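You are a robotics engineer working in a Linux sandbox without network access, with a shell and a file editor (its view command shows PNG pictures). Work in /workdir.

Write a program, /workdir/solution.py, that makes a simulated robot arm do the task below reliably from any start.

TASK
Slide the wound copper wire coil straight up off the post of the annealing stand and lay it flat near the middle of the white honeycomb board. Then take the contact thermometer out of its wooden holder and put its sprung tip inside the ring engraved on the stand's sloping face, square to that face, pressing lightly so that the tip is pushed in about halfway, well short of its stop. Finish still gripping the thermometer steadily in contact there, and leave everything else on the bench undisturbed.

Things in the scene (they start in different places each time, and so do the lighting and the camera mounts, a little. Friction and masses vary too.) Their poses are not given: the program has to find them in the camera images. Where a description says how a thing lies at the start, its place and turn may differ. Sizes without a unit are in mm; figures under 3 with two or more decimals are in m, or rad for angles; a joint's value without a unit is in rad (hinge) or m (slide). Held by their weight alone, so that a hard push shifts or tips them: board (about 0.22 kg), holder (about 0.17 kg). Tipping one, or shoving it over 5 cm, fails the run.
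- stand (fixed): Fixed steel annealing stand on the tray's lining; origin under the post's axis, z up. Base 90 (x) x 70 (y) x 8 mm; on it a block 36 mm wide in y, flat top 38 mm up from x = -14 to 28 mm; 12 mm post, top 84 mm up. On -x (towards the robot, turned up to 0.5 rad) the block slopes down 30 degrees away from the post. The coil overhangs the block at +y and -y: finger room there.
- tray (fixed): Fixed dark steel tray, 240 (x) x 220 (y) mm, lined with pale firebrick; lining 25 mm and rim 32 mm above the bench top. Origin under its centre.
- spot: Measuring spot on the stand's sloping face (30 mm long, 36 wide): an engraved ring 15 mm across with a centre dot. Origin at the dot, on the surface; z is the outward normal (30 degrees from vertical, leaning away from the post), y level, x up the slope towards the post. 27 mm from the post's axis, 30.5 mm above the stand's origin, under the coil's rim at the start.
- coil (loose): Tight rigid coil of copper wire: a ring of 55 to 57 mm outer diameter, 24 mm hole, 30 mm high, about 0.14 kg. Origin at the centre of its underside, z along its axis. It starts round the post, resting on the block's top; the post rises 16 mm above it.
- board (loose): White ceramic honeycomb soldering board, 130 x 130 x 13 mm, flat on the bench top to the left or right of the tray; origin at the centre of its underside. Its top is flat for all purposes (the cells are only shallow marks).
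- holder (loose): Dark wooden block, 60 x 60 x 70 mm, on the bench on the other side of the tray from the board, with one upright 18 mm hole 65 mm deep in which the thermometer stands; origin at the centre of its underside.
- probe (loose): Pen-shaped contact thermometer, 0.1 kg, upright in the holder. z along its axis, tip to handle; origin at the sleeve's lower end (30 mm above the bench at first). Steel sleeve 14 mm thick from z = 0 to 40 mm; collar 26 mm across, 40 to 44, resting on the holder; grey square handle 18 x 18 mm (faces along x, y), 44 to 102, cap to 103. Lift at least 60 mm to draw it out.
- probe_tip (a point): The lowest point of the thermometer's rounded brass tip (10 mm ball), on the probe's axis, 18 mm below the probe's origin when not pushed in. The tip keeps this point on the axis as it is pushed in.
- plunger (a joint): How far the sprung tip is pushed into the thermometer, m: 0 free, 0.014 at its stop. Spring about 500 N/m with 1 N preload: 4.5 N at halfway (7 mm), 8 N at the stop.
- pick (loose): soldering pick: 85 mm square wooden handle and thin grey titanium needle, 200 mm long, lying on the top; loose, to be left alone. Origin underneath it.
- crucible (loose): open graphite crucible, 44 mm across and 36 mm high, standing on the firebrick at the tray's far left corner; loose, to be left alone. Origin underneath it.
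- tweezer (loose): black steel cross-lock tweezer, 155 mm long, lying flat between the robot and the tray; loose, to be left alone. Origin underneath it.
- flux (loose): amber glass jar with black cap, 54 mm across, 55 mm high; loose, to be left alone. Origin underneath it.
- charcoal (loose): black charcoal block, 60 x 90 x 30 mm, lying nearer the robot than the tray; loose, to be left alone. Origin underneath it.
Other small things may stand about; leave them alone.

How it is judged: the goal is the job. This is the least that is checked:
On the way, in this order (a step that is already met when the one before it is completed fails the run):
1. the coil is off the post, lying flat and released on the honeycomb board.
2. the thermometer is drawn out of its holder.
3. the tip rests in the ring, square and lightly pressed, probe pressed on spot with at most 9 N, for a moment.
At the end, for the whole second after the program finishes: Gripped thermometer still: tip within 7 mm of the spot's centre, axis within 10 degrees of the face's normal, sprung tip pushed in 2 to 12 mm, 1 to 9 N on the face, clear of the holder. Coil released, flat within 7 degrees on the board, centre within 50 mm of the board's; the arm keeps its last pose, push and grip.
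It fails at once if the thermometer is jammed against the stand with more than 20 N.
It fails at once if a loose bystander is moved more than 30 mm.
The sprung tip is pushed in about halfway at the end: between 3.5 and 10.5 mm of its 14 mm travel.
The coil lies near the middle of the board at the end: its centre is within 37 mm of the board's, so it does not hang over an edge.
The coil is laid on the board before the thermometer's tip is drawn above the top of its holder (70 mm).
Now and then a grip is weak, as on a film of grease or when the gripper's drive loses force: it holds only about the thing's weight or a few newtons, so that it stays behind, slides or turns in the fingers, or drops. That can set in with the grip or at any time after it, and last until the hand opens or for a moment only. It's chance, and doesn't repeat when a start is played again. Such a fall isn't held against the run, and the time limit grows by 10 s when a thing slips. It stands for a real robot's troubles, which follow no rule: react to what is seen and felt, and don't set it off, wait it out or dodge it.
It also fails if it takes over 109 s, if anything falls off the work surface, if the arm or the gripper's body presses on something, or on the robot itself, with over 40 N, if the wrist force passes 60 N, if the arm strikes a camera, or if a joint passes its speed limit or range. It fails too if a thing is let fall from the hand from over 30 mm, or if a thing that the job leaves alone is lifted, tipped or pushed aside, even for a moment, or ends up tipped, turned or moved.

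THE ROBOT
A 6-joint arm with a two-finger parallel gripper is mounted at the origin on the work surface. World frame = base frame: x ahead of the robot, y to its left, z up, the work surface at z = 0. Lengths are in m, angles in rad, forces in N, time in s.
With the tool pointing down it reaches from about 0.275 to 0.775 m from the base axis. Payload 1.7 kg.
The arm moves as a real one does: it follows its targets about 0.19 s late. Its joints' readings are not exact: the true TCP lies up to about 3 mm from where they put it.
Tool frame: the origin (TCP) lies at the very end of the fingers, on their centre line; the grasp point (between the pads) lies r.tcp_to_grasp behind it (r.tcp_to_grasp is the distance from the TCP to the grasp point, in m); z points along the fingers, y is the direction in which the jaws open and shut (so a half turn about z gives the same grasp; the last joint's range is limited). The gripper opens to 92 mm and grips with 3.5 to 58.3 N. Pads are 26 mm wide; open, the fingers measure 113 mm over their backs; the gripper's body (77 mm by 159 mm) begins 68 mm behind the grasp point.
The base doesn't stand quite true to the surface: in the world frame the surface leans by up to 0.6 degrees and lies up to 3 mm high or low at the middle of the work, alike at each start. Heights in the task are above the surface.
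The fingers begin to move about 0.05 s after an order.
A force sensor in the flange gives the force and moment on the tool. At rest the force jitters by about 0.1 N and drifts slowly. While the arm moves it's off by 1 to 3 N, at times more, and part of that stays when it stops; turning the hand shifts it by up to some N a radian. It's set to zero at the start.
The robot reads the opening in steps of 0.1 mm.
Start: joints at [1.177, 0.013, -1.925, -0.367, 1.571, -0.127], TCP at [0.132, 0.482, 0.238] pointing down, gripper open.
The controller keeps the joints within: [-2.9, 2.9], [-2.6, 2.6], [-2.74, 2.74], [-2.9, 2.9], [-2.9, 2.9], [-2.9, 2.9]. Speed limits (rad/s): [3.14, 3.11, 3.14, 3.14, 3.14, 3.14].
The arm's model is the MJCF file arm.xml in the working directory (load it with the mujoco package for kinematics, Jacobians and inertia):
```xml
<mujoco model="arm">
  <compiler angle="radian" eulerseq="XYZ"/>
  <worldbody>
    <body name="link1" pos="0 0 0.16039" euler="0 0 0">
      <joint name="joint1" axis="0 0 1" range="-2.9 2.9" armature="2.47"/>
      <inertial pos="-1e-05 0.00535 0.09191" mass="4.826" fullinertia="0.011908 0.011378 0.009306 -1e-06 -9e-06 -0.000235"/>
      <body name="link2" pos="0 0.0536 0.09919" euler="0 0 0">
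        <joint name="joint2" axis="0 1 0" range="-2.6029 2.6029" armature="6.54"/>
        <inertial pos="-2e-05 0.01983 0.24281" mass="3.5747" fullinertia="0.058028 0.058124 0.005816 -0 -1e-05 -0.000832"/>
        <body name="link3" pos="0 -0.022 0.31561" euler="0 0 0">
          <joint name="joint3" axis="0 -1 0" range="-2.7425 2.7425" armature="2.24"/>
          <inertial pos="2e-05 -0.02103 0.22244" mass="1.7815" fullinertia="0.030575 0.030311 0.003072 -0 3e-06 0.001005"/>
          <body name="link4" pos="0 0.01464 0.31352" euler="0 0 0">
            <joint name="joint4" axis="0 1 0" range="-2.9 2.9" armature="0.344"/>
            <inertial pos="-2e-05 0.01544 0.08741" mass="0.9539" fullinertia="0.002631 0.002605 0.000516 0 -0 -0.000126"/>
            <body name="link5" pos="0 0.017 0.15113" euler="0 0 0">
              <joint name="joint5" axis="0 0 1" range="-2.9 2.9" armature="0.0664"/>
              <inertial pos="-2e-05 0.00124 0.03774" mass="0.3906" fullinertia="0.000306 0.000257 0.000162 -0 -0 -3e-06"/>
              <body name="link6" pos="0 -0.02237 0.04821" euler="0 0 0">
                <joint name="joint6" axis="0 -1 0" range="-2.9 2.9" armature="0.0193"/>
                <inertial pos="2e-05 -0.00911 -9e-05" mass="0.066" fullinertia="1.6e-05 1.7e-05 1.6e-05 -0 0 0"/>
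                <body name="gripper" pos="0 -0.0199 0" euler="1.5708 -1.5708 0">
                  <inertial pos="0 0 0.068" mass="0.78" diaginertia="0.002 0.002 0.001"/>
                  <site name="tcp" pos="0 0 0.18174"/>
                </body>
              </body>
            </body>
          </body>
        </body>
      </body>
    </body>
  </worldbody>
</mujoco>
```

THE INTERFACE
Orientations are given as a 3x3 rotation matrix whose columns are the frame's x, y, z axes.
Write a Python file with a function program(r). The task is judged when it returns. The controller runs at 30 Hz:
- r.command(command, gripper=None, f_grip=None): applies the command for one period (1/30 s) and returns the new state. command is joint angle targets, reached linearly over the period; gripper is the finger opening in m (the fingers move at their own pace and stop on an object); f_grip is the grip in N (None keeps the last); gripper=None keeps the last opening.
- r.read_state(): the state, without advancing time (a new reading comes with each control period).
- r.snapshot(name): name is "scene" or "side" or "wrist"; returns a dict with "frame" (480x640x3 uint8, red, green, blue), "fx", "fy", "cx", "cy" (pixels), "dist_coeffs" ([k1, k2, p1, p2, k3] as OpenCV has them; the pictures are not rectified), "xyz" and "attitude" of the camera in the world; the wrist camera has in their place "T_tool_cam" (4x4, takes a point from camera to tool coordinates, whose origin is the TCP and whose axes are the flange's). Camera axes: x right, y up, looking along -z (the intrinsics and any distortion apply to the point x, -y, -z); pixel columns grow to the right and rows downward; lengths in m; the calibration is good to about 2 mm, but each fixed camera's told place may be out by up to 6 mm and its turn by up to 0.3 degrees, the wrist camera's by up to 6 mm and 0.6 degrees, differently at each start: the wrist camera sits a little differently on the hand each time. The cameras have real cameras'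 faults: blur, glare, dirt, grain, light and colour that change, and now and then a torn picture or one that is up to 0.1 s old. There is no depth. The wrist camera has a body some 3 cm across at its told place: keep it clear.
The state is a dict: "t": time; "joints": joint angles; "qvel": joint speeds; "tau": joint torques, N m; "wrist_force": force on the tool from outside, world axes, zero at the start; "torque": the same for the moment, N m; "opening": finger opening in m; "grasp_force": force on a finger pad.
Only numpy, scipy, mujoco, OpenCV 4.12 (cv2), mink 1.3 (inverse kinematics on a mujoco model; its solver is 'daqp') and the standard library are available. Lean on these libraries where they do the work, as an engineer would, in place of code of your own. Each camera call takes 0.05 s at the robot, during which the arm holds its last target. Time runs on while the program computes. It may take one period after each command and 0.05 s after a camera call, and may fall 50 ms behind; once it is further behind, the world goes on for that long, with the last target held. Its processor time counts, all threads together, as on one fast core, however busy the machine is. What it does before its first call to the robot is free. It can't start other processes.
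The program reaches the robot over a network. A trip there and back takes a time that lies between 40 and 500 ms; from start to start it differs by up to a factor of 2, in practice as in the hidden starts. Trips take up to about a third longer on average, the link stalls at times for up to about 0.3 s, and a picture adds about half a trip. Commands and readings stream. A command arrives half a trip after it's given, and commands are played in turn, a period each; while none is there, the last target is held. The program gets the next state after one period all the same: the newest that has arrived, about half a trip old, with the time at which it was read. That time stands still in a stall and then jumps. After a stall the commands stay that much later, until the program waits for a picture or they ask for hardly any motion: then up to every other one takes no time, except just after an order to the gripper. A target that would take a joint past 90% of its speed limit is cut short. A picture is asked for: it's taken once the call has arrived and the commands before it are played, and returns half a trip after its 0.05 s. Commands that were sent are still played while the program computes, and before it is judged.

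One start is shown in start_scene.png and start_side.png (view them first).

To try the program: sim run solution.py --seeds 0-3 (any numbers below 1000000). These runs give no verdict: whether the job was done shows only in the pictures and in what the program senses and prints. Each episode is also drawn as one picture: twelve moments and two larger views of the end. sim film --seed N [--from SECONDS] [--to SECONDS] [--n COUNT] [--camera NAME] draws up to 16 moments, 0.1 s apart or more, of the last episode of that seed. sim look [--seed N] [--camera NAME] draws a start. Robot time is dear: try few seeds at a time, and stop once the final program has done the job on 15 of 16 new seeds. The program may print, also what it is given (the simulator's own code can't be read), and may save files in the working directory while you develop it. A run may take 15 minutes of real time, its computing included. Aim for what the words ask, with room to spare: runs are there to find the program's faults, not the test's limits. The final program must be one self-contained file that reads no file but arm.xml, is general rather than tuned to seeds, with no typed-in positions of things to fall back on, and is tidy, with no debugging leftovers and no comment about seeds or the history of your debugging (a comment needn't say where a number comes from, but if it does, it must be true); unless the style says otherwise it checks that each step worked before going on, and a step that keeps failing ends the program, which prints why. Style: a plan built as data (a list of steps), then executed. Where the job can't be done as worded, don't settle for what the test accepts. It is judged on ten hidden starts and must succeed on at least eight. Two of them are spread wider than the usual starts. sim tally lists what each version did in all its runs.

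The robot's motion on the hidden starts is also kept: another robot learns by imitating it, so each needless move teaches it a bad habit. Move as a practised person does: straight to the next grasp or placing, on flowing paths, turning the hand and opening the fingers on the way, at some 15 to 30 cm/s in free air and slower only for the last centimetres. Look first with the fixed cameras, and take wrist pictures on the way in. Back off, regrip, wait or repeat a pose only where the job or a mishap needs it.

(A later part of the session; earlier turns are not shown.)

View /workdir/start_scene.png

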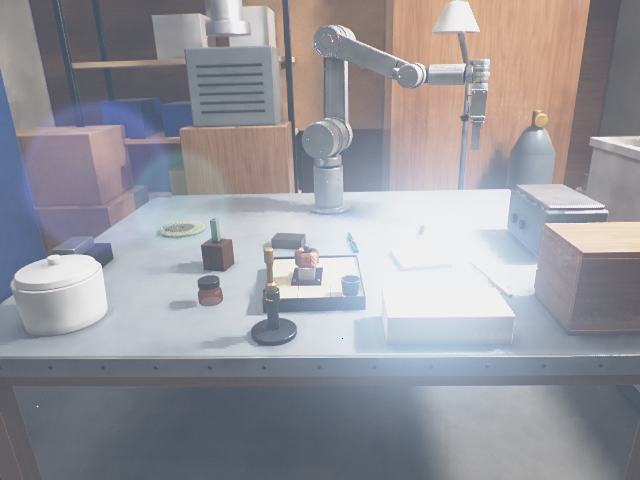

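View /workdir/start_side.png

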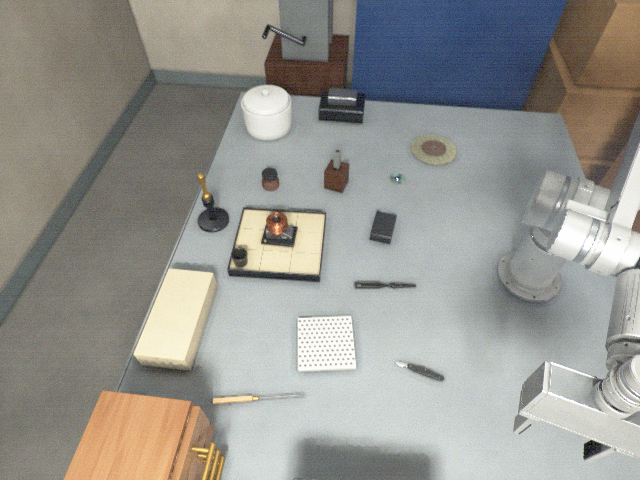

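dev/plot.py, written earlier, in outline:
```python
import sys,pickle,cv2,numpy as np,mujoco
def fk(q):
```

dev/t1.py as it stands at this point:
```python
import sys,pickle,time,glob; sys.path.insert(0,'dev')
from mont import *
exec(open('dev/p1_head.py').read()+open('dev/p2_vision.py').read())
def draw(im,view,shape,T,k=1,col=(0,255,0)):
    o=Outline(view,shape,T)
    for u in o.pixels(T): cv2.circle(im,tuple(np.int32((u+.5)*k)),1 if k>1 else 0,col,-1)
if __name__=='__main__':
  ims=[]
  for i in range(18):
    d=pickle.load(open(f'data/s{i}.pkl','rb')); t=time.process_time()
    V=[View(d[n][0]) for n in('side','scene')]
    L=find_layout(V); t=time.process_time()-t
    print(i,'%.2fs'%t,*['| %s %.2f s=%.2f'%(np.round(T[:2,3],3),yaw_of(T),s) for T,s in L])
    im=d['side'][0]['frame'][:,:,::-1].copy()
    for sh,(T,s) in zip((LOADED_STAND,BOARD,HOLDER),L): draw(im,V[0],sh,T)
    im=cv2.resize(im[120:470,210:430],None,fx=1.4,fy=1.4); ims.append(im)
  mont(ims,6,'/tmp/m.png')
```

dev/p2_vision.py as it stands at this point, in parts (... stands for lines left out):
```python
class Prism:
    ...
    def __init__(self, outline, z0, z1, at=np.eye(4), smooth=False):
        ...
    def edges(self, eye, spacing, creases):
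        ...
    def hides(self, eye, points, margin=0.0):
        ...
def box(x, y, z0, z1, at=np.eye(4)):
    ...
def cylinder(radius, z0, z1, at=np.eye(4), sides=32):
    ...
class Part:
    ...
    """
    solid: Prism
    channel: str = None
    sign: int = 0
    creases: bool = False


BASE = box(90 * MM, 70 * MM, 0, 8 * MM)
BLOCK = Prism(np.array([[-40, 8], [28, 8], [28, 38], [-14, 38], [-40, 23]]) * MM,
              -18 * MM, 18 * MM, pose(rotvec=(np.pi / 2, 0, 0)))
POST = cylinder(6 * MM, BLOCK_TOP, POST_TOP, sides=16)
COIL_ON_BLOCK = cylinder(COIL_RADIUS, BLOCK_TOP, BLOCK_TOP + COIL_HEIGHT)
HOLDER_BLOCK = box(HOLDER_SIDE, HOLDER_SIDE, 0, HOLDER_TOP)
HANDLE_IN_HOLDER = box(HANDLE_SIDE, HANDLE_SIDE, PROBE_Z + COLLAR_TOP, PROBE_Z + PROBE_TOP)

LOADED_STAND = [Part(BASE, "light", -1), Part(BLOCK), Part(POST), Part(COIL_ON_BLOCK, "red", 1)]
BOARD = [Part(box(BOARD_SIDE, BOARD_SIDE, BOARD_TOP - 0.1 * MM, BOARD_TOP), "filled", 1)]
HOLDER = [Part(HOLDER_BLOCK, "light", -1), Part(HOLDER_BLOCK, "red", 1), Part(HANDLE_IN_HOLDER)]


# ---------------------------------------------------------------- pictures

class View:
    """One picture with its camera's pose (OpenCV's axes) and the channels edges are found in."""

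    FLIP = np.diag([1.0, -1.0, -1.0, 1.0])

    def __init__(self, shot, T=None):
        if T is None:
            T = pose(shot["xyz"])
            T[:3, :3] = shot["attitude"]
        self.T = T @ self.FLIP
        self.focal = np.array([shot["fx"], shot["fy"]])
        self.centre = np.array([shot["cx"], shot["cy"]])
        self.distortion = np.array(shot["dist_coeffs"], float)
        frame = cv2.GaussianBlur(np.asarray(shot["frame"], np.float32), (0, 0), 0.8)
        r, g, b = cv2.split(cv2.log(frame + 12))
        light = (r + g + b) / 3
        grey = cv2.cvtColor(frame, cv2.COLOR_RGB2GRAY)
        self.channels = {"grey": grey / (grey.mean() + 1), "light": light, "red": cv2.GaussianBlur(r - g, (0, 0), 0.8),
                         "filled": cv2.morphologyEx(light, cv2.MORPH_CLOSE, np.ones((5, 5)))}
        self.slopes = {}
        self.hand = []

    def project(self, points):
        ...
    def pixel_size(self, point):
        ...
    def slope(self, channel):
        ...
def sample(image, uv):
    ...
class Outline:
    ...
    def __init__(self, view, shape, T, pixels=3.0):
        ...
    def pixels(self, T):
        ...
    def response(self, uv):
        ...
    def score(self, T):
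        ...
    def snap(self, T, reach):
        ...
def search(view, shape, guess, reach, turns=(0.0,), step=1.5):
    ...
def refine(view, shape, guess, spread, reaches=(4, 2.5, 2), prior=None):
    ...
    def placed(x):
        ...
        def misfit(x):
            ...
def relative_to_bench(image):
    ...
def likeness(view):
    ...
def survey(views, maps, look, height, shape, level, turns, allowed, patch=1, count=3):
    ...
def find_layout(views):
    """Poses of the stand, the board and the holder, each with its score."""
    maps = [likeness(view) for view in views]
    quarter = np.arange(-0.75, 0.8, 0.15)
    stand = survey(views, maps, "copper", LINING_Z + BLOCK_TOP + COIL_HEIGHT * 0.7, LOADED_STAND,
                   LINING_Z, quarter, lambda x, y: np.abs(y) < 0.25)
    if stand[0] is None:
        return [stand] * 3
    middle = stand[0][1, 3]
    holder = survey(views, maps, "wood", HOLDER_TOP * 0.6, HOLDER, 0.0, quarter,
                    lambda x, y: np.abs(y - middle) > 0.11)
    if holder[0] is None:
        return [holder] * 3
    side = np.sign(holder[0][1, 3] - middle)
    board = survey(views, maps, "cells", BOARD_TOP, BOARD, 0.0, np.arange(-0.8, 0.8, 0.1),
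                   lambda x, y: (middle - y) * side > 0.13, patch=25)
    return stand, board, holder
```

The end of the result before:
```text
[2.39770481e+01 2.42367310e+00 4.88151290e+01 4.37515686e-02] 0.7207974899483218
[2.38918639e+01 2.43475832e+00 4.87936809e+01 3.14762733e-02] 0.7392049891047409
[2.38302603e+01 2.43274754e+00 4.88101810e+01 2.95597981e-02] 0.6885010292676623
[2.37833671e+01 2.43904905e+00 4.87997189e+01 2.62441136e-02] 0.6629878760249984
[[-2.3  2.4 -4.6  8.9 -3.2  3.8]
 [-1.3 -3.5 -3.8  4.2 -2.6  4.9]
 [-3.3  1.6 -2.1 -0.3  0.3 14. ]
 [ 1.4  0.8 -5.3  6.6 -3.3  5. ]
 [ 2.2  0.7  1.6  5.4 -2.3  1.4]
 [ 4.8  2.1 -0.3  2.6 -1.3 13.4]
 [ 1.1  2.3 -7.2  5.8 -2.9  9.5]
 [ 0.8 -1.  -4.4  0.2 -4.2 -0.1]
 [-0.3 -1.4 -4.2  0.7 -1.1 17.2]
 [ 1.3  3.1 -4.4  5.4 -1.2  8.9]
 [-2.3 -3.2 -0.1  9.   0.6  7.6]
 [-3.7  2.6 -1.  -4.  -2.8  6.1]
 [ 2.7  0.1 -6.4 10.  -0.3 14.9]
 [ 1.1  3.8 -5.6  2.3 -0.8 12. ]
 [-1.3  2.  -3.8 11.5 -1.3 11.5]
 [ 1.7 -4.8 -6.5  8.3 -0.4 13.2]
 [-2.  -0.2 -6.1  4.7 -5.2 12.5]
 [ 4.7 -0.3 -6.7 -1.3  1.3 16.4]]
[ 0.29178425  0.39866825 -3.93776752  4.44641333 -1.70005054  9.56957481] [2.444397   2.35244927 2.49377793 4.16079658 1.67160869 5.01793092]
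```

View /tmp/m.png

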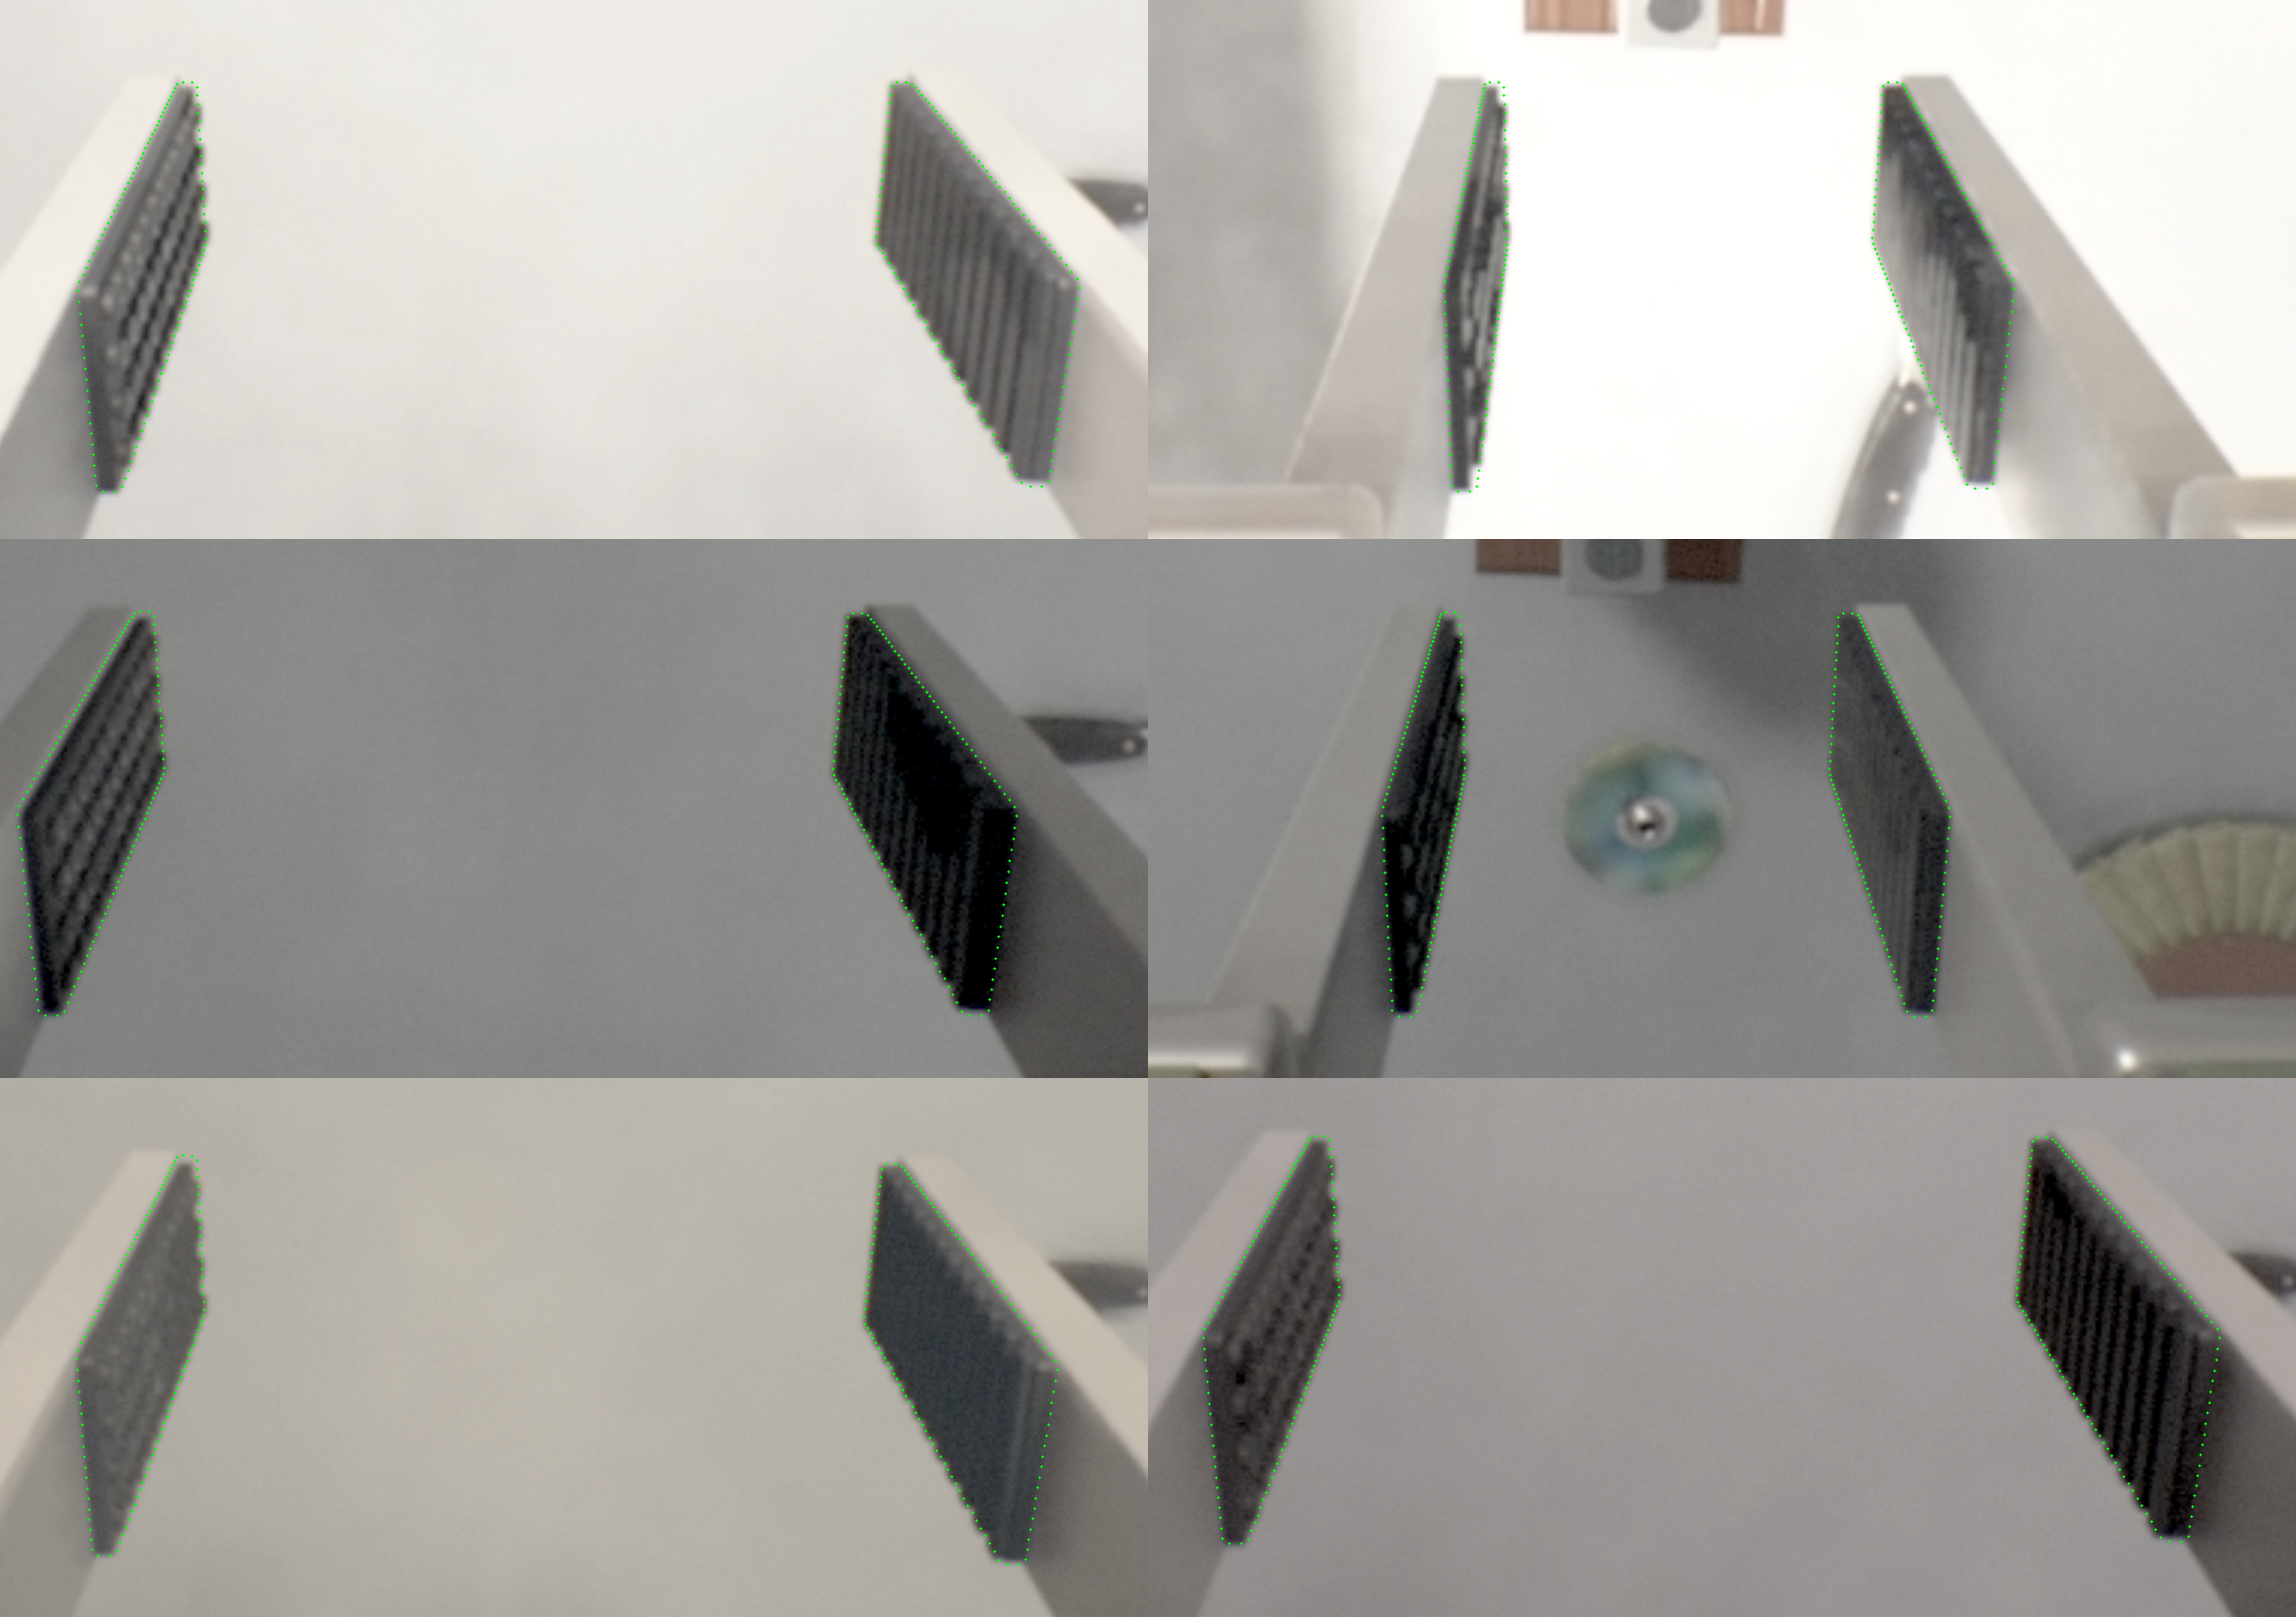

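```bash
cd /workdir; cat > dev/t3.py <<'E'
import sys; sys.path.insert(0,'dev')
from t1 import *
from plot import fk
Z0=float(sys.argv[1])*MM
def pads(op):
    return [Part(box(.0238,.00244,-.0483-Z0,-Z0,pose((0,s*(op+.00244)/2,0))),"grey",-1) for s in(-1,1)]
def fingers(op,T): return [box(.026,.012,-.09,0,T@pose((0,s*(op+.012)/2,0))) for s in(-1,1)]
ST=[Part(BASE,"grey",-1),Part(BLOCK),Part(POST),Part(COIL_ON_BLOCK)]
CO=[Part(cylinder(COIL_RADIUS,0,COIL_HEIGHT),"red",1)]
BO=[Part(box(BOARD_SIDE,BOARD_SIDE,BOARD_TOP-.0001,BOARD_TOP),"grey",1)]
HO=[Part(HOLDER_BLOCK,"grey",-1),Part(HOLDER_BLOCK,"red",1),Part(HOLDER_BLOCK,"grey",0,True),Part(HANDLE_IN_HOLDER)]
HANDLE=box(.018,.018,.044,.102); DOT=cylinder(.0053,.102,.103,sides=24); COLLAR=cylinder(.013,.040,.044); SLEEVE=cylinder(.007,0,.040,sides=16); BALL=cylinder(.0045,-.0155,-.008,sides=16)
PR=[Part(HANDLE,"grey",0),Part(HANDLE,"grey",0,True),Part(DOT,"grey",-1),Part(COLLAR,"grey",-1),Part(SLEEVE,"grey",0),Part(BALL,"red",1)]
RING=[Part(cylinder(.0081,-.0001,0),"grey",-1),Part(cylinder(.0069,-.00005,0),"grey",1)]
ims=[]
def show(p,v,L):
    im=cv2.resize((255*(p['frame'][:,:,::-1]/255)**.7).astype(np.uint8),None,fx=3,fy=3,interpolation=cv2.INTER_CUBIC)
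    for sh,T in L: draw(im,v,sh,T,3)
    ims.append(im[450:1350,750:1300])
f=lambda T:'%s yaw %.3f'%((T[:3,3]*1e3).round(1),yaw_of(T))
for n in('x0','x1'):
    log,sh=pickle.load(open(f'data/{n}.pkl','rb'))
    (stand,_),(board,_),(holder,_)=find_layout([View(sh[k][1]) for k in(0,1)])
    p=sh[2][1]; Tc=np.array(p['T_tool_cam']); v=View(p,Tc); P=pads(.0919)
    T,s=refine(v,P,search(v,P,np.eye(4),12*MM,step=2),(.004,.004,.004,.002,.002,.002),reaches=(8,5,3,2),prior=np.eye(4)); mount=np.linalg.inv(T)@Tc; print(n,'mount',f(T),s)
    def view(k):
        H=fk(sh[k][2]['joints']); v=View(sh[k][1],H@mount); v.hand=fingers(sh[k][2]['opening'],H); return v,H
    for k in(3,4):
        v,H=view(k); stand,s=refine(v,ST,search(v,ST,stand,.015,step=2),(.01,.01,.02,0,0,.1)); 
        coil,s2=refine(v,CO,stand@pose((0,0,.038)),(.004,.004,.0,0,0,0),reaches=(6,3,2)); print(' stand',f(stand),s,'coil',f(coil),s2)
        if k==3: show(sh[k][1],v,[(ST,stand),(CO,coil)])
    v,H=view(5); v.hand.append(cylinder(.029,-.035,.002,H)); board,s=refine(v,BO,search(v,BO,board,.02,(-.05,0,.05),step=2),(.01,.01,.02,0,0,.1),reaches=(8,4,2)); 
    a,b=sh[5][3],sh[6][3]; F=np.array([l[3]['wrist_force'][2] for l in log[a:b]]); i=np.argmax(F>F[0]+2.5)
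    print(' board top',board[2,3]*1e3+13,s,'touch',fk(log[a+i][3]['joints'])[2,3]*1e3,F[i]-F[0])
    for k in(7,8):
        v,H=view(k); holder,s=refine(v,HO,search(v,HO,holder,.015,step=2),(.01,.01,.02,0,0,.1))
        pr,s2=refine(v,PR[:4],holder@pose((0,0,.03)),(.002,.002,0,0,0,.1)); print(' holder',f(holder),s,'probe',f(pr),s2)
        if k==7: show(sh[k][1],v,[(HO,holder),(PR[:4],pr)])
    v,H=view(9); inh=np.linalg.inv(H)@pr; print(' expected',f(inh))
    inh=hand_down((0,0,inh[2,3]),0)
    for k in(10,11):
        v,H=view(k); pr,s=refine(v,PR,H@inh,(.004,.0005,.006,0.005,.05,0),reaches=(8,4,2,2)); G=np.linalg.inv(H)@pr
        v.hand+= [p_ for p_ in(cylinder(.013,.04,.1,pr),cylinder(.007,-.018,.04,pr))]
        S2=ST[:3]; st,s2=refine(v,S2,stand,(.01,.01,.02,0,0,.1),reaches=(6,3,2))
        sp,s3=refine(v,RING,search(v,RING,st@SPOT_ON_STAND,.005,step=.7),(.003,.003,0,0,0,0),reaches=(2,1.5))
        print(' inhand',f(G),np.degrees(G[:2,2]).round(1),s,'stand',f(st),s2,'ring',(apply(np.linalg.inv(st@SPOT_ON_STAND),sp[:3,3])*1e3).round(1),s3,'tip',(apply(np.linalg.inv(sp)@pr,(0,0,TIP_Z))*1e3).round(1))
        if k==10:
            F0=sh[k][2]['wrist_force']; hs=v.hand; v.hand=hs[:2]; show(sh[k][1],v,[(PR,pr),(S2,st),(RING,sp)])
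        else: print(' force depth',((sh[k][2]['wrist_force']-F0)@sp[:3,2]-1)/.5)
mont(ims,3,'/tmp/m.png')
E
python dev/t3.py 0.5; python dev/t3.py 3
```

View /tmp/m.png

```text
x0 mount [-2.2  2.4 -4.6] yaw 0.001 0.9382212162017822
 stand [615.9  91.3  17.5] yaw -0.418 0.8873369097709656 coil [619.3  88.7  55.5] yaw -0.418 0.8037781119346619
 stand [614.9  91.   17.5] yaw -0.430 0.8989449739456177 coil [618.3  89.1  55.5] yaw -0.430 0.9402520060539246
 board top 11.576128697068887 0.9504522681236267 touch 15.384404122891853 3.409519250360984
 holder [487.6 363.9  -9. ] yaw -0.054 0.9068182110786438 probe [487.9 364.   21. ] yaw -0.143 0.7262970805168152
 holder [488.2 363.2  -6.9] yaw -0.050 0.9390677213668823 probe [488.3 363.3  23.1] yaw -0.035 0.639983594417572
 expected [-0.2  0.2 56.5] yaw -0.022
 inhand [-1.6  0.2 60.9] yaw 0.000 [-1.   0.3] 0.7023302912712097 stand [619.8  90.   17.2] yaw -0.413 0.946645200252533 ring [3.  0.4 0. ] 0.959590494632721 tip [ 1.  -1.6 22.9]
 inhand [-1.6  0.5 60.7] yaw 0.000 [-0.9  0.2] 0.6795281171798706 stand [619.2  90.1  18.5] yaw -0.415 0.9528201818466187 ring [3.8 0.4 0. ] 0.9360979795455933 tip [ -0.2  -1.8 -15. ]
 force depth 8.122898267617767
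x1 mount [-1.4 -3.3 -3.7] yaw 0.003 0.9261001348495483
 stand [578.2 -26.   34.7] yaw -0.174 0.8386223912239075 coil [580.8 -26.2  72.7] yaw -0.174 0.6212182641029358
 stand [578.4 -25.8  29.3] yaw -0.174 0.874681293964386 coil [580.9 -26.2  67.3] yaw -0.174 0.3403724133968353
 board top 8.441750595754193 0.9315704703330994 touch 11.812057235911915 5.422842932497092
 holder [ 477.5 -357.7   -2. ] yaw -0.311 0.6795538067817688 probe [ 477.6 -356.7   28. ] yaw -0.248 0.6873809695243835
 holder [ 477.1 -357.9   -2.2] yaw -0.299 0.6293880343437195 probe [ 476.8 -356.8   27.8] yaw -0.230 0.6608240008354187
 expected [-2.  -0.5 49. ] yaw -0.087
 inhand [-1.8  0.3 51.7] yaw -0.000 [-1.5 -0.1] 0.6833609938621521 stand [580.6 -24.7  21. ] yaw -0.176 0.743901789188385 ring [2.4 0.4 0. ] 0.7652000188827515 tip [-5.7 -0.8 28.4]
 inhand [-1.9  0.3 50.7] yaw -0.000 [-0.9 -0.1] 0.6532922983169556 stand [575.1 -25.1  32.3] yaw -0.170 0.77147376537323 ring [ 5.6  2.  -0. ] 0.5869448781013489 tip [-10.2  -1.3 -23.4]
 force depth 7.106488905217807
x0 mount [-2.2  2.4 -2.1] yaw 0.001 0.9382822513580322
 stand [615.9  91.3  20. ] yaw -0.418 0.8873012065887451 coil [619.3  88.7  58. ] yaw -0.418 0.8030637502670288
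 stand [614.9  91.1  20. ] yaw -0.432 0.8974608778953552 coil [618.4  89.1  58. ] yaw -0.432 0.9191973209381104
 board top 14.083573457406255 0.9490808844566345 touch 15.384404122891853 3.409519250360984
 holder [487.6 363.9  -6.5] yaw -0.054 0.9070501327514648 probe [487.9 364.   23.5] yaw -0.143 0.7262175679206848
 holder [488.2 363.2  -4.4] yaw -0.049 0.93900066614151 probe [488.3 363.3  25.6] yaw -0.035 0.6395679116249084
 expected [-0.2  0.2 54. ] yaw -0.022
 inhand [-1.6  0.2 58.5] yaw 0.000 [-1.   0.3] 0.7080598473548889 stand [618.6  90.5  19.3] yaw -0.413 0.9472891092300415 ring [3.  0.3 0. ] 0.9600114226341248 tip [ 1.  -1.6 22.8]
 inhand [-1.6  0.4 58.2] yaw 0.000 [-0.9  0.2] 0.6779625415802002 stand [618.   90.6  20.6] yaw -0.415 0.9529873728752136 ring [ 3.8  0.3 -0. ] 0.940401554107666 tip [ -0.2  -1.8 -15. ]
 force depth 8.122866321100103
x1 mount [-1.4 -3.3 -1.2] yaw 0.003 0.9262011051177979
 stand [578.2 -26.   37.2] yaw -0.174 0.8387176394462585 coil [580.8 -26.2  75.2] yaw -0.174 0.6204237937927246
 stand [578.4 -25.8  31.8] yaw -0.174 0.8729736804962158 coil [580.9 -26.2  69.8] yaw -0.174 0.34086427092552185
 board top 10.959367639287512 0.9116494059562683 touch 11.812057235911915 5.422842932497092
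 holder [ 477.5 -357.7    0.5] yaw -0.311 0.6797529458999634 probe [ 477.6 -356.7   30.5] yaw -0.247 0.6875612735748291
 holder [ 4.771e+02 -3.579e+02  3.000e-01] yaw -0.299 0.629367470741272 probe [ 476.8 -356.8   30.3] yaw -0.230 0.6607933640480042
 expected [-2.  -0.5 46.6] yaw -0.087
 inhand [-1.8  0.3 49.2] yaw -0.000 [-1.5 -0.1] 0.6834218502044678 stand [579.4 -24.4  23.2] yaw -0.176 0.7439972758293152 ring [2.4 0.4 0. ] 0.7648069858551025 tip [-5.7 -0.8 28.3]
 inhand [-1.9  0.3 48.2] yaw -0.000 [-0.9 -0.1] 0.6533703804016113 stand [573.9 -24.8  34.5] yaw -0.170 0.7733404636383057 ring [5.6 2.  0. ] 0.5878058671951294 tip [-10.2  -1.3 -23.4]
 force depth 7.106492407902513
```

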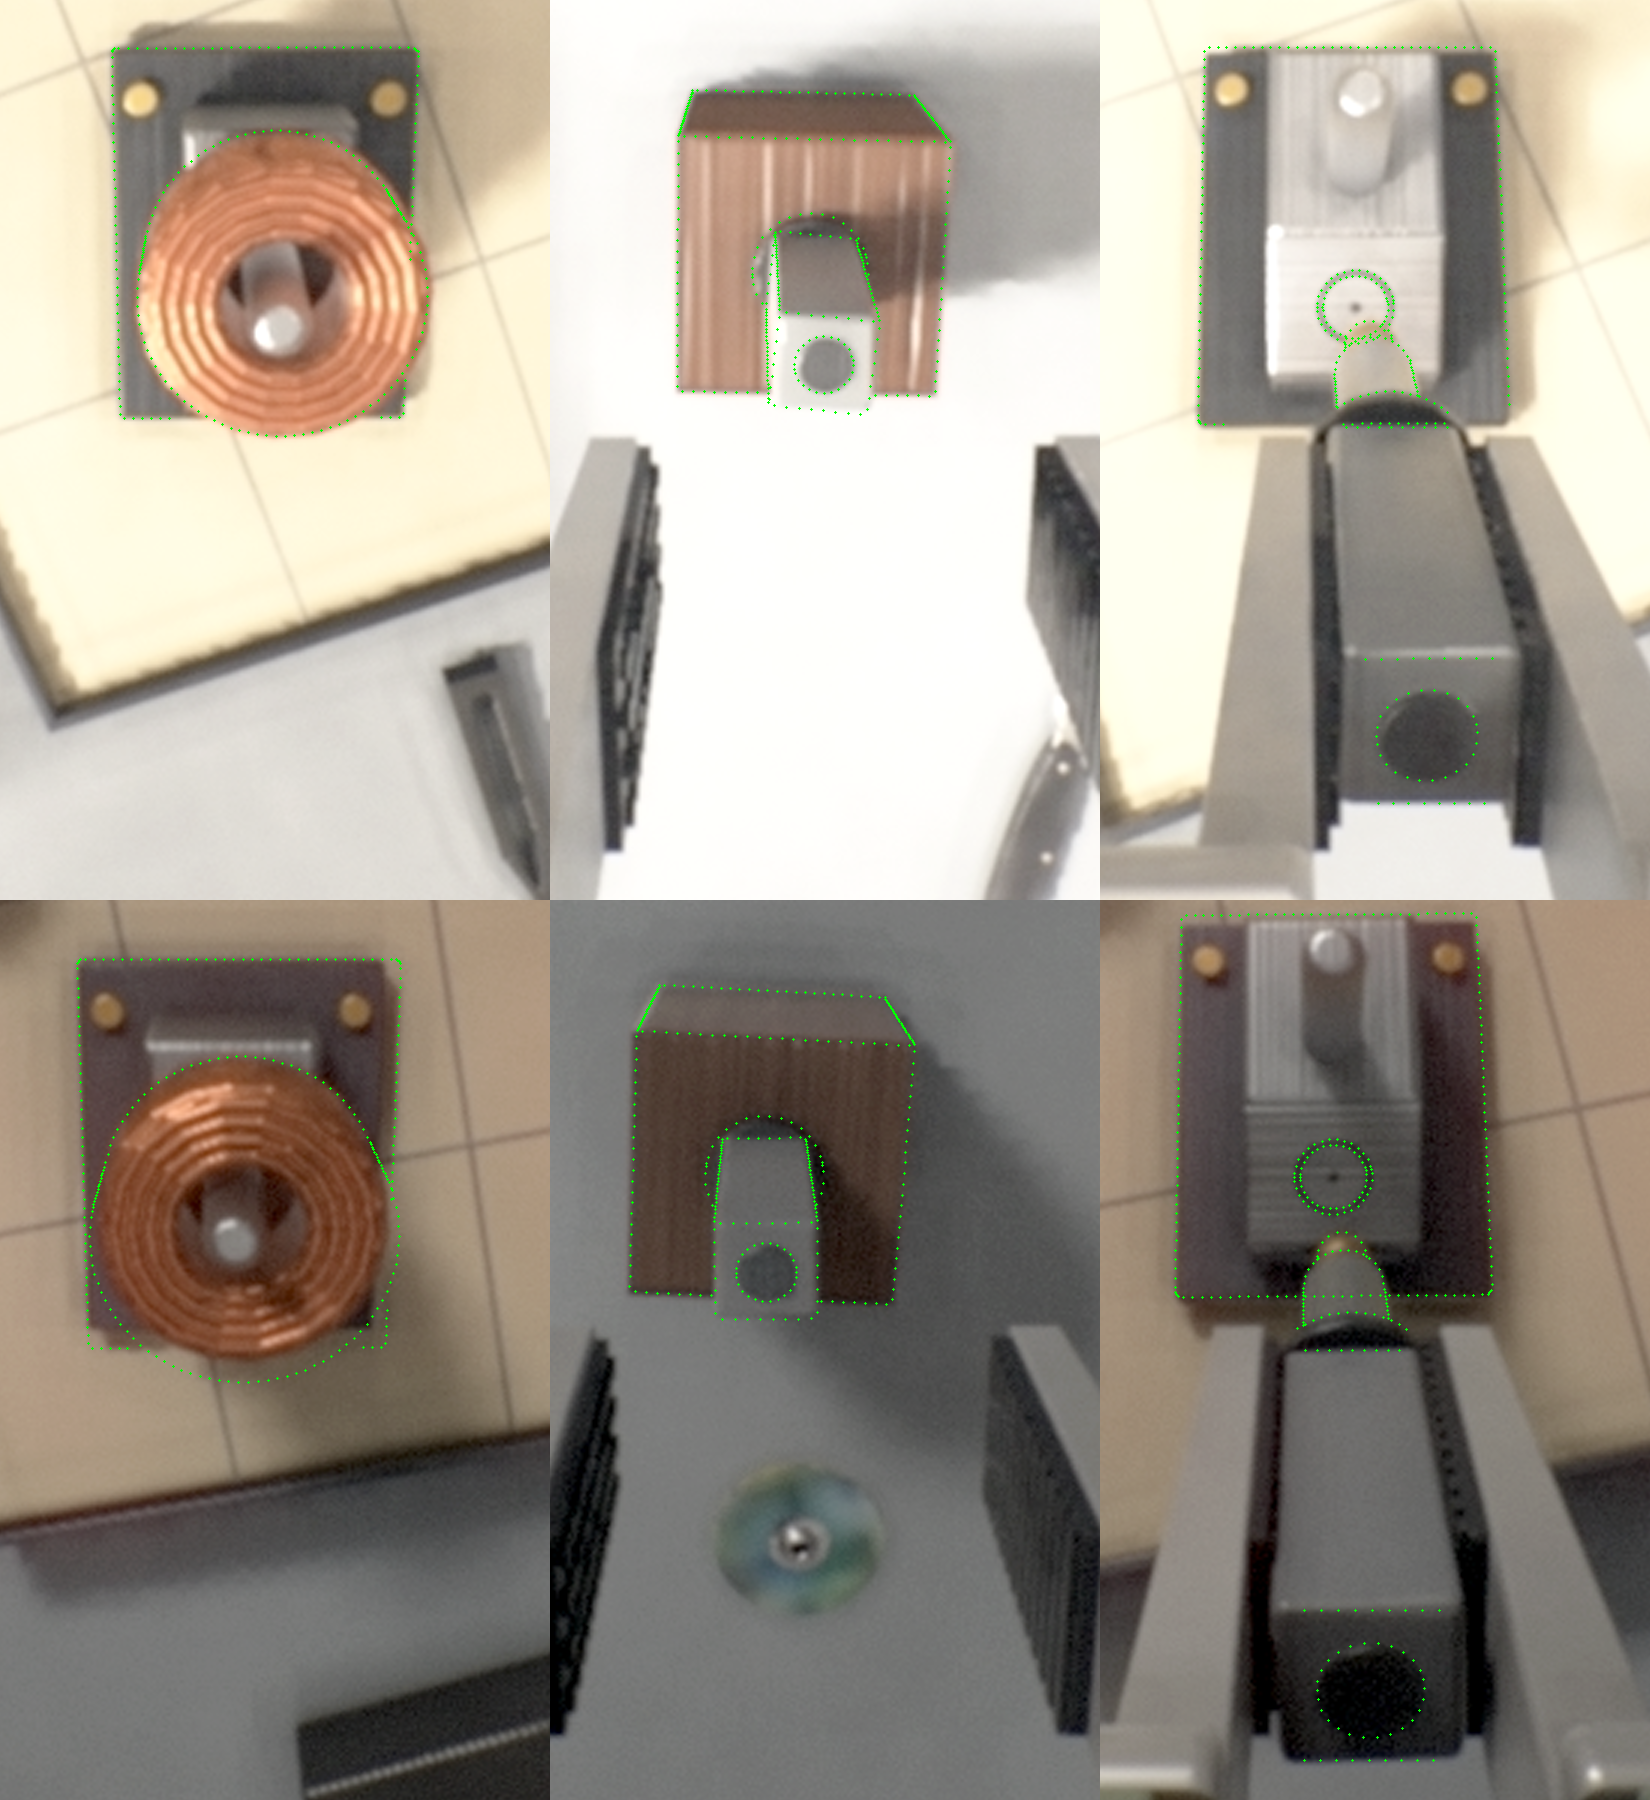

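```bash
cd /workdir; python - <<'E'
s=open('dev/p2_vision.py').read()
a=s.index('BASE = box'); b=s.index('# ---------------------------------------------------------------- pictures')
s=s[:a]+'''def disc(radius, z, at=np.eye(4)):
    return cylinder(radius, z - 0.05 * MM, z, at, sides=24)


def masks(*solids):
    return [Part(solid) for solid in solids]


def pads(opening):
    """The dark finger pads as the wrist camera sees them, in the tool frame."""
    return [Part(box(23.8 * MM, 2.4 * MM, -52.5 * MM, -4.2 * MM,
                     pose((0, side * (opening / 2 + 1.2 * MM), 0))), "grey", -1) for side in (-1, 1)]


def fingers(opening, tcp):
    return [box(26 * MM, 11 * MM, -90 * MM, -3 * MM, tcp @ pose((0, side * (opening / 2 + 6.5 * MM), 0)))
            for side in (-1, 1)]


BASE = box(90 * MM, 70 * MM, 0, 8 * MM)
BLOCK = Prism(np.array([[-40, 8], [28, 8], [28, 38], [-14, 38], [-40, 23]]) * MM,
              -18 * MM, 18 * MM, pose(rotvec=(np.pi / 2, 0, 0)))
POST = cylinder(6 * MM, BLOCK_TOP, POST_TOP, sides=16)
COIL_ON_BLOCK = cylinder(COIL_RADIUS, BLOCK_TOP, BLOCK_TOP + COIL_HEIGHT)
BOARD_FACE = box(BOARD_SIDE, BOARD_SIDE, BOARD_TOP - 0.1 * MM, BOARD_TOP)
HOLDER_BLOCK = box(HOLDER_SIDE, HOLDER_SIDE, 0, HOLDER_TOP)
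HANDLE = box(HANDLE_SIDE, HANDLE_SIDE, COLLAR_TOP, PROBE_TOP)
COLLAR = cylinder(13 * MM, 40 * MM, COLLAR_TOP, sides=24)
SLEEVE = cylinder(7 * MM, 0, 40 * MM, sides=16)
BALL = cylinder(4.5 * MM, TIP_Z + 2.5 * MM, -8 * MM, sides=16)
CAP = disc(5 * MM, PROBE_TOP + 1 * MM)

STAND = [Part(BASE, "light", -1), Part(BASE, "yellow", -1)] + masks(BLOCK, POST)
STAND_WITH_COIL = [Part(BASE, "light", -1), Part(COIL_ON_BLOCK, "red", 1)] + masks(BLOCK, POST)
RING = [Part(disc(8.1 * MM, 0), "grey", -1), Part(disc(6.9 * MM, 0.1 * MM), "grey", 1)]
# The coil's frame is at its middle here, as either face may be the lower one.
COIL = [Part(cylinder(COIL_RADIUS, -COIL_HEIGHT / 2, COIL_HEIGHT / 2), "red", 1)]
BOARD_FROM_AFAR = [Part(BOARD_FACE, "filled", 1)]
BOARD = [Part(BOARD_FACE, "grey", 1)]
HOLDER = [Part(HOLDER_BLOCK, "light", -1), Part(HOLDER_BLOCK, "red", 1),
          Part(box(HANDLE_SIDE, HANDLE_SIDE, PROBE_Z + COLLAR_TOP, PROBE_Z + PROBE_TOP))]
PROBE_HEAD = [Part(HANDLE, "grey"), Part(HANDLE, "grey", creases=True), Part(CAP, "grey", -1),
              Part(COLLAR, "grey", -1)]
PROBE = PROBE_HEAD + [Part(SLEEVE, "grey"), Part(BALL, "red", 1)]


'''+s[b:]
s=s.replace('''"red": cv2.GaussianBlur(r - g, (0, 0), 0.8),
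''','''
                         "red": cv2.GaussianBlur(r - g, (0, 0), 0.8),
                         "yellow": cv2.GaussianBlur(g - b, (0, 0), 0.8),
''').replace('"light": light, \n','"light": light,\n')
s=s.replace("LOADED_STAND","STAND_WITH_COIL").replace('BOARD_TOP, BOARD, 0.0','BOARD_TOP, BOARD_FROM_AFAR, 0.0')
open('dev/p2_vision.py','w').write(s)
E
sed -i 's/(LOADED_STAND,BOARD,HOLDER)/(STAND_WITH_COIL,BOARD,HOLDER)/' dev/t1.py
cat > dev/t4.py <<'E'
import sys; sys.path.insert(0,'dev')
from t1 import *
from plot import fk
ims=[]
def show(p,v,L):
    im=cv2.resize((255*(p['frame'][:,:,::-1]/255)**.7).astype(np.uint8),None,fx=4,fy=4,interpolation=cv2.INTER_CUBIC)
    for sh,T in L: draw(im,v,sh,T,4)
    ims.append(im[560:1260,1050:1650])
f=lambda T:'%s yaw %.3f'%((T[:3,3]*1e3).round(1),yaw_of(T))
for n,z in(('x0',.025),('x1',.026)):
    log,sh=pickle.load(open(f'data/{n}.pkl','rb'))
    (stand,_),(board,_),(holder,_)=find_layout([View(sh[k][1]) for k in(0,1)]); stand[2,3]=z
    p=sh[2][1]; Tc=np.array(p['T_tool_cam']); v=View(p,Tc); P=pads(.0919)
    T,s=refine(v,P,search(v,P,np.eye(4),12*MM,step=2),(.004,.004,.004,.002,.002,.002),reaches=(8,5,3,2),prior=np.eye(4)); mount=np.linalg.inv(T)@Tc; print(n,'mount',f(T),s)
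    def view(k):
        H=fk(sh[k][2]['joints']); v=View(sh[k][1],H@mount); v.hand=fingers(sh[k][2]['opening'],H); return v,H
    for k in(3,4,10,11):
        v,H=view(k); S=STAND+(masks(COIL_ON_BLOCK) if k<5 else [])
        stand,s=refine(v,S,search(v,S,stand,.015,step=2),(.01,.01,0,0,0,.1)); st2,s2=refine(v,S,stand,(.01,.01,.02,0,0,.1))
        print(k,f(stand),s,'free z',st2[2,3].round(4))
        if k>5:
            sp,s3=refine(v,RING,search(v,RING,stand@SPOT_ON_STAND,.006,step=.7),(.003,.003,0,0,0,0),reaches=(2,1.5)); print('  ring',(apply(np.linalg.inv(stand@SPOT_ON_STAND),sp[:3,3])*1e3).round(1),s3)
        else:
            c,s=refine(v,COIL,stand@pose((0,0,.053)),(.004,.004,.02,0,0,0),reaches=(6,3,2)); print('  coil',f(c),s)
        if k!=4: show(sh[k][1],v,[(S,stand),([Part(disc(.006,.084),'grey')],stand)]+([([Part(BLOCK,'grey'),Part(BLOCK,'grey',0,True)],stand),(RING[:1],stand@SPOT_ON_STAND)] if k>5 else []))
mont(ims,3,'/tmp/m.png')
E
python dev/t4.py
```

View /tmp/m.png

```text
x0 mount [-2.1  2.4 -1. ] yaw 0.001 0.9377001523971558
3 [615.5  90.8  25. ] yaw -0.412 0.7022171020507812 free z 0.0183
  coil [620.5  88.5  79. ] yaw -0.412 0.8940752744674683
4 [615.3  91.8  25. ] yaw -0.424 0.644817590713501 free z 0.02
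  coil [617.9  90.1  74.5] yaw -0.424 0.7652009129524231
10 [616.2  91.1  25. ] yaw -0.418 0.677379310131073 free z 0.0166
  ring [3.8 0.8 0. ] 0.7741714119911194
11 [615.3  91.5  25. ] yaw -0.413 0.614345908164978 free z 0.0189
  ring [5.5 0.7 0. ] 0.4160178005695343
x1 mount [-1.4 -3.3 -0.1] yaw 0.003 0.925498366355896
3 [576.3 -24.7  26. ] yaw -0.174 0.7505495548248291 free z 0.0222
  coil [578.1 -25.4  76.2] yaw -0.174 0.8964437246322632
4 [576.8 -24.4  26. ] yaw -0.179 0.8295969367027283 free z 0.0237
  coil [577.7 -25.3  75.7] yaw -0.179 0.8130905032157898
10 [578.1 -24.4  26. ] yaw -0.174 0.6920892000198364 free z 0.0194
  ring [ 2.7  0.6 -0. ] 0.7199963927268982
11 [576.5 -24.2  26. ] yaw -0.171 0.6377869248390198 free z 0.0213
  ring [4.7 0.8 0. ] 0.5407885909080505
```

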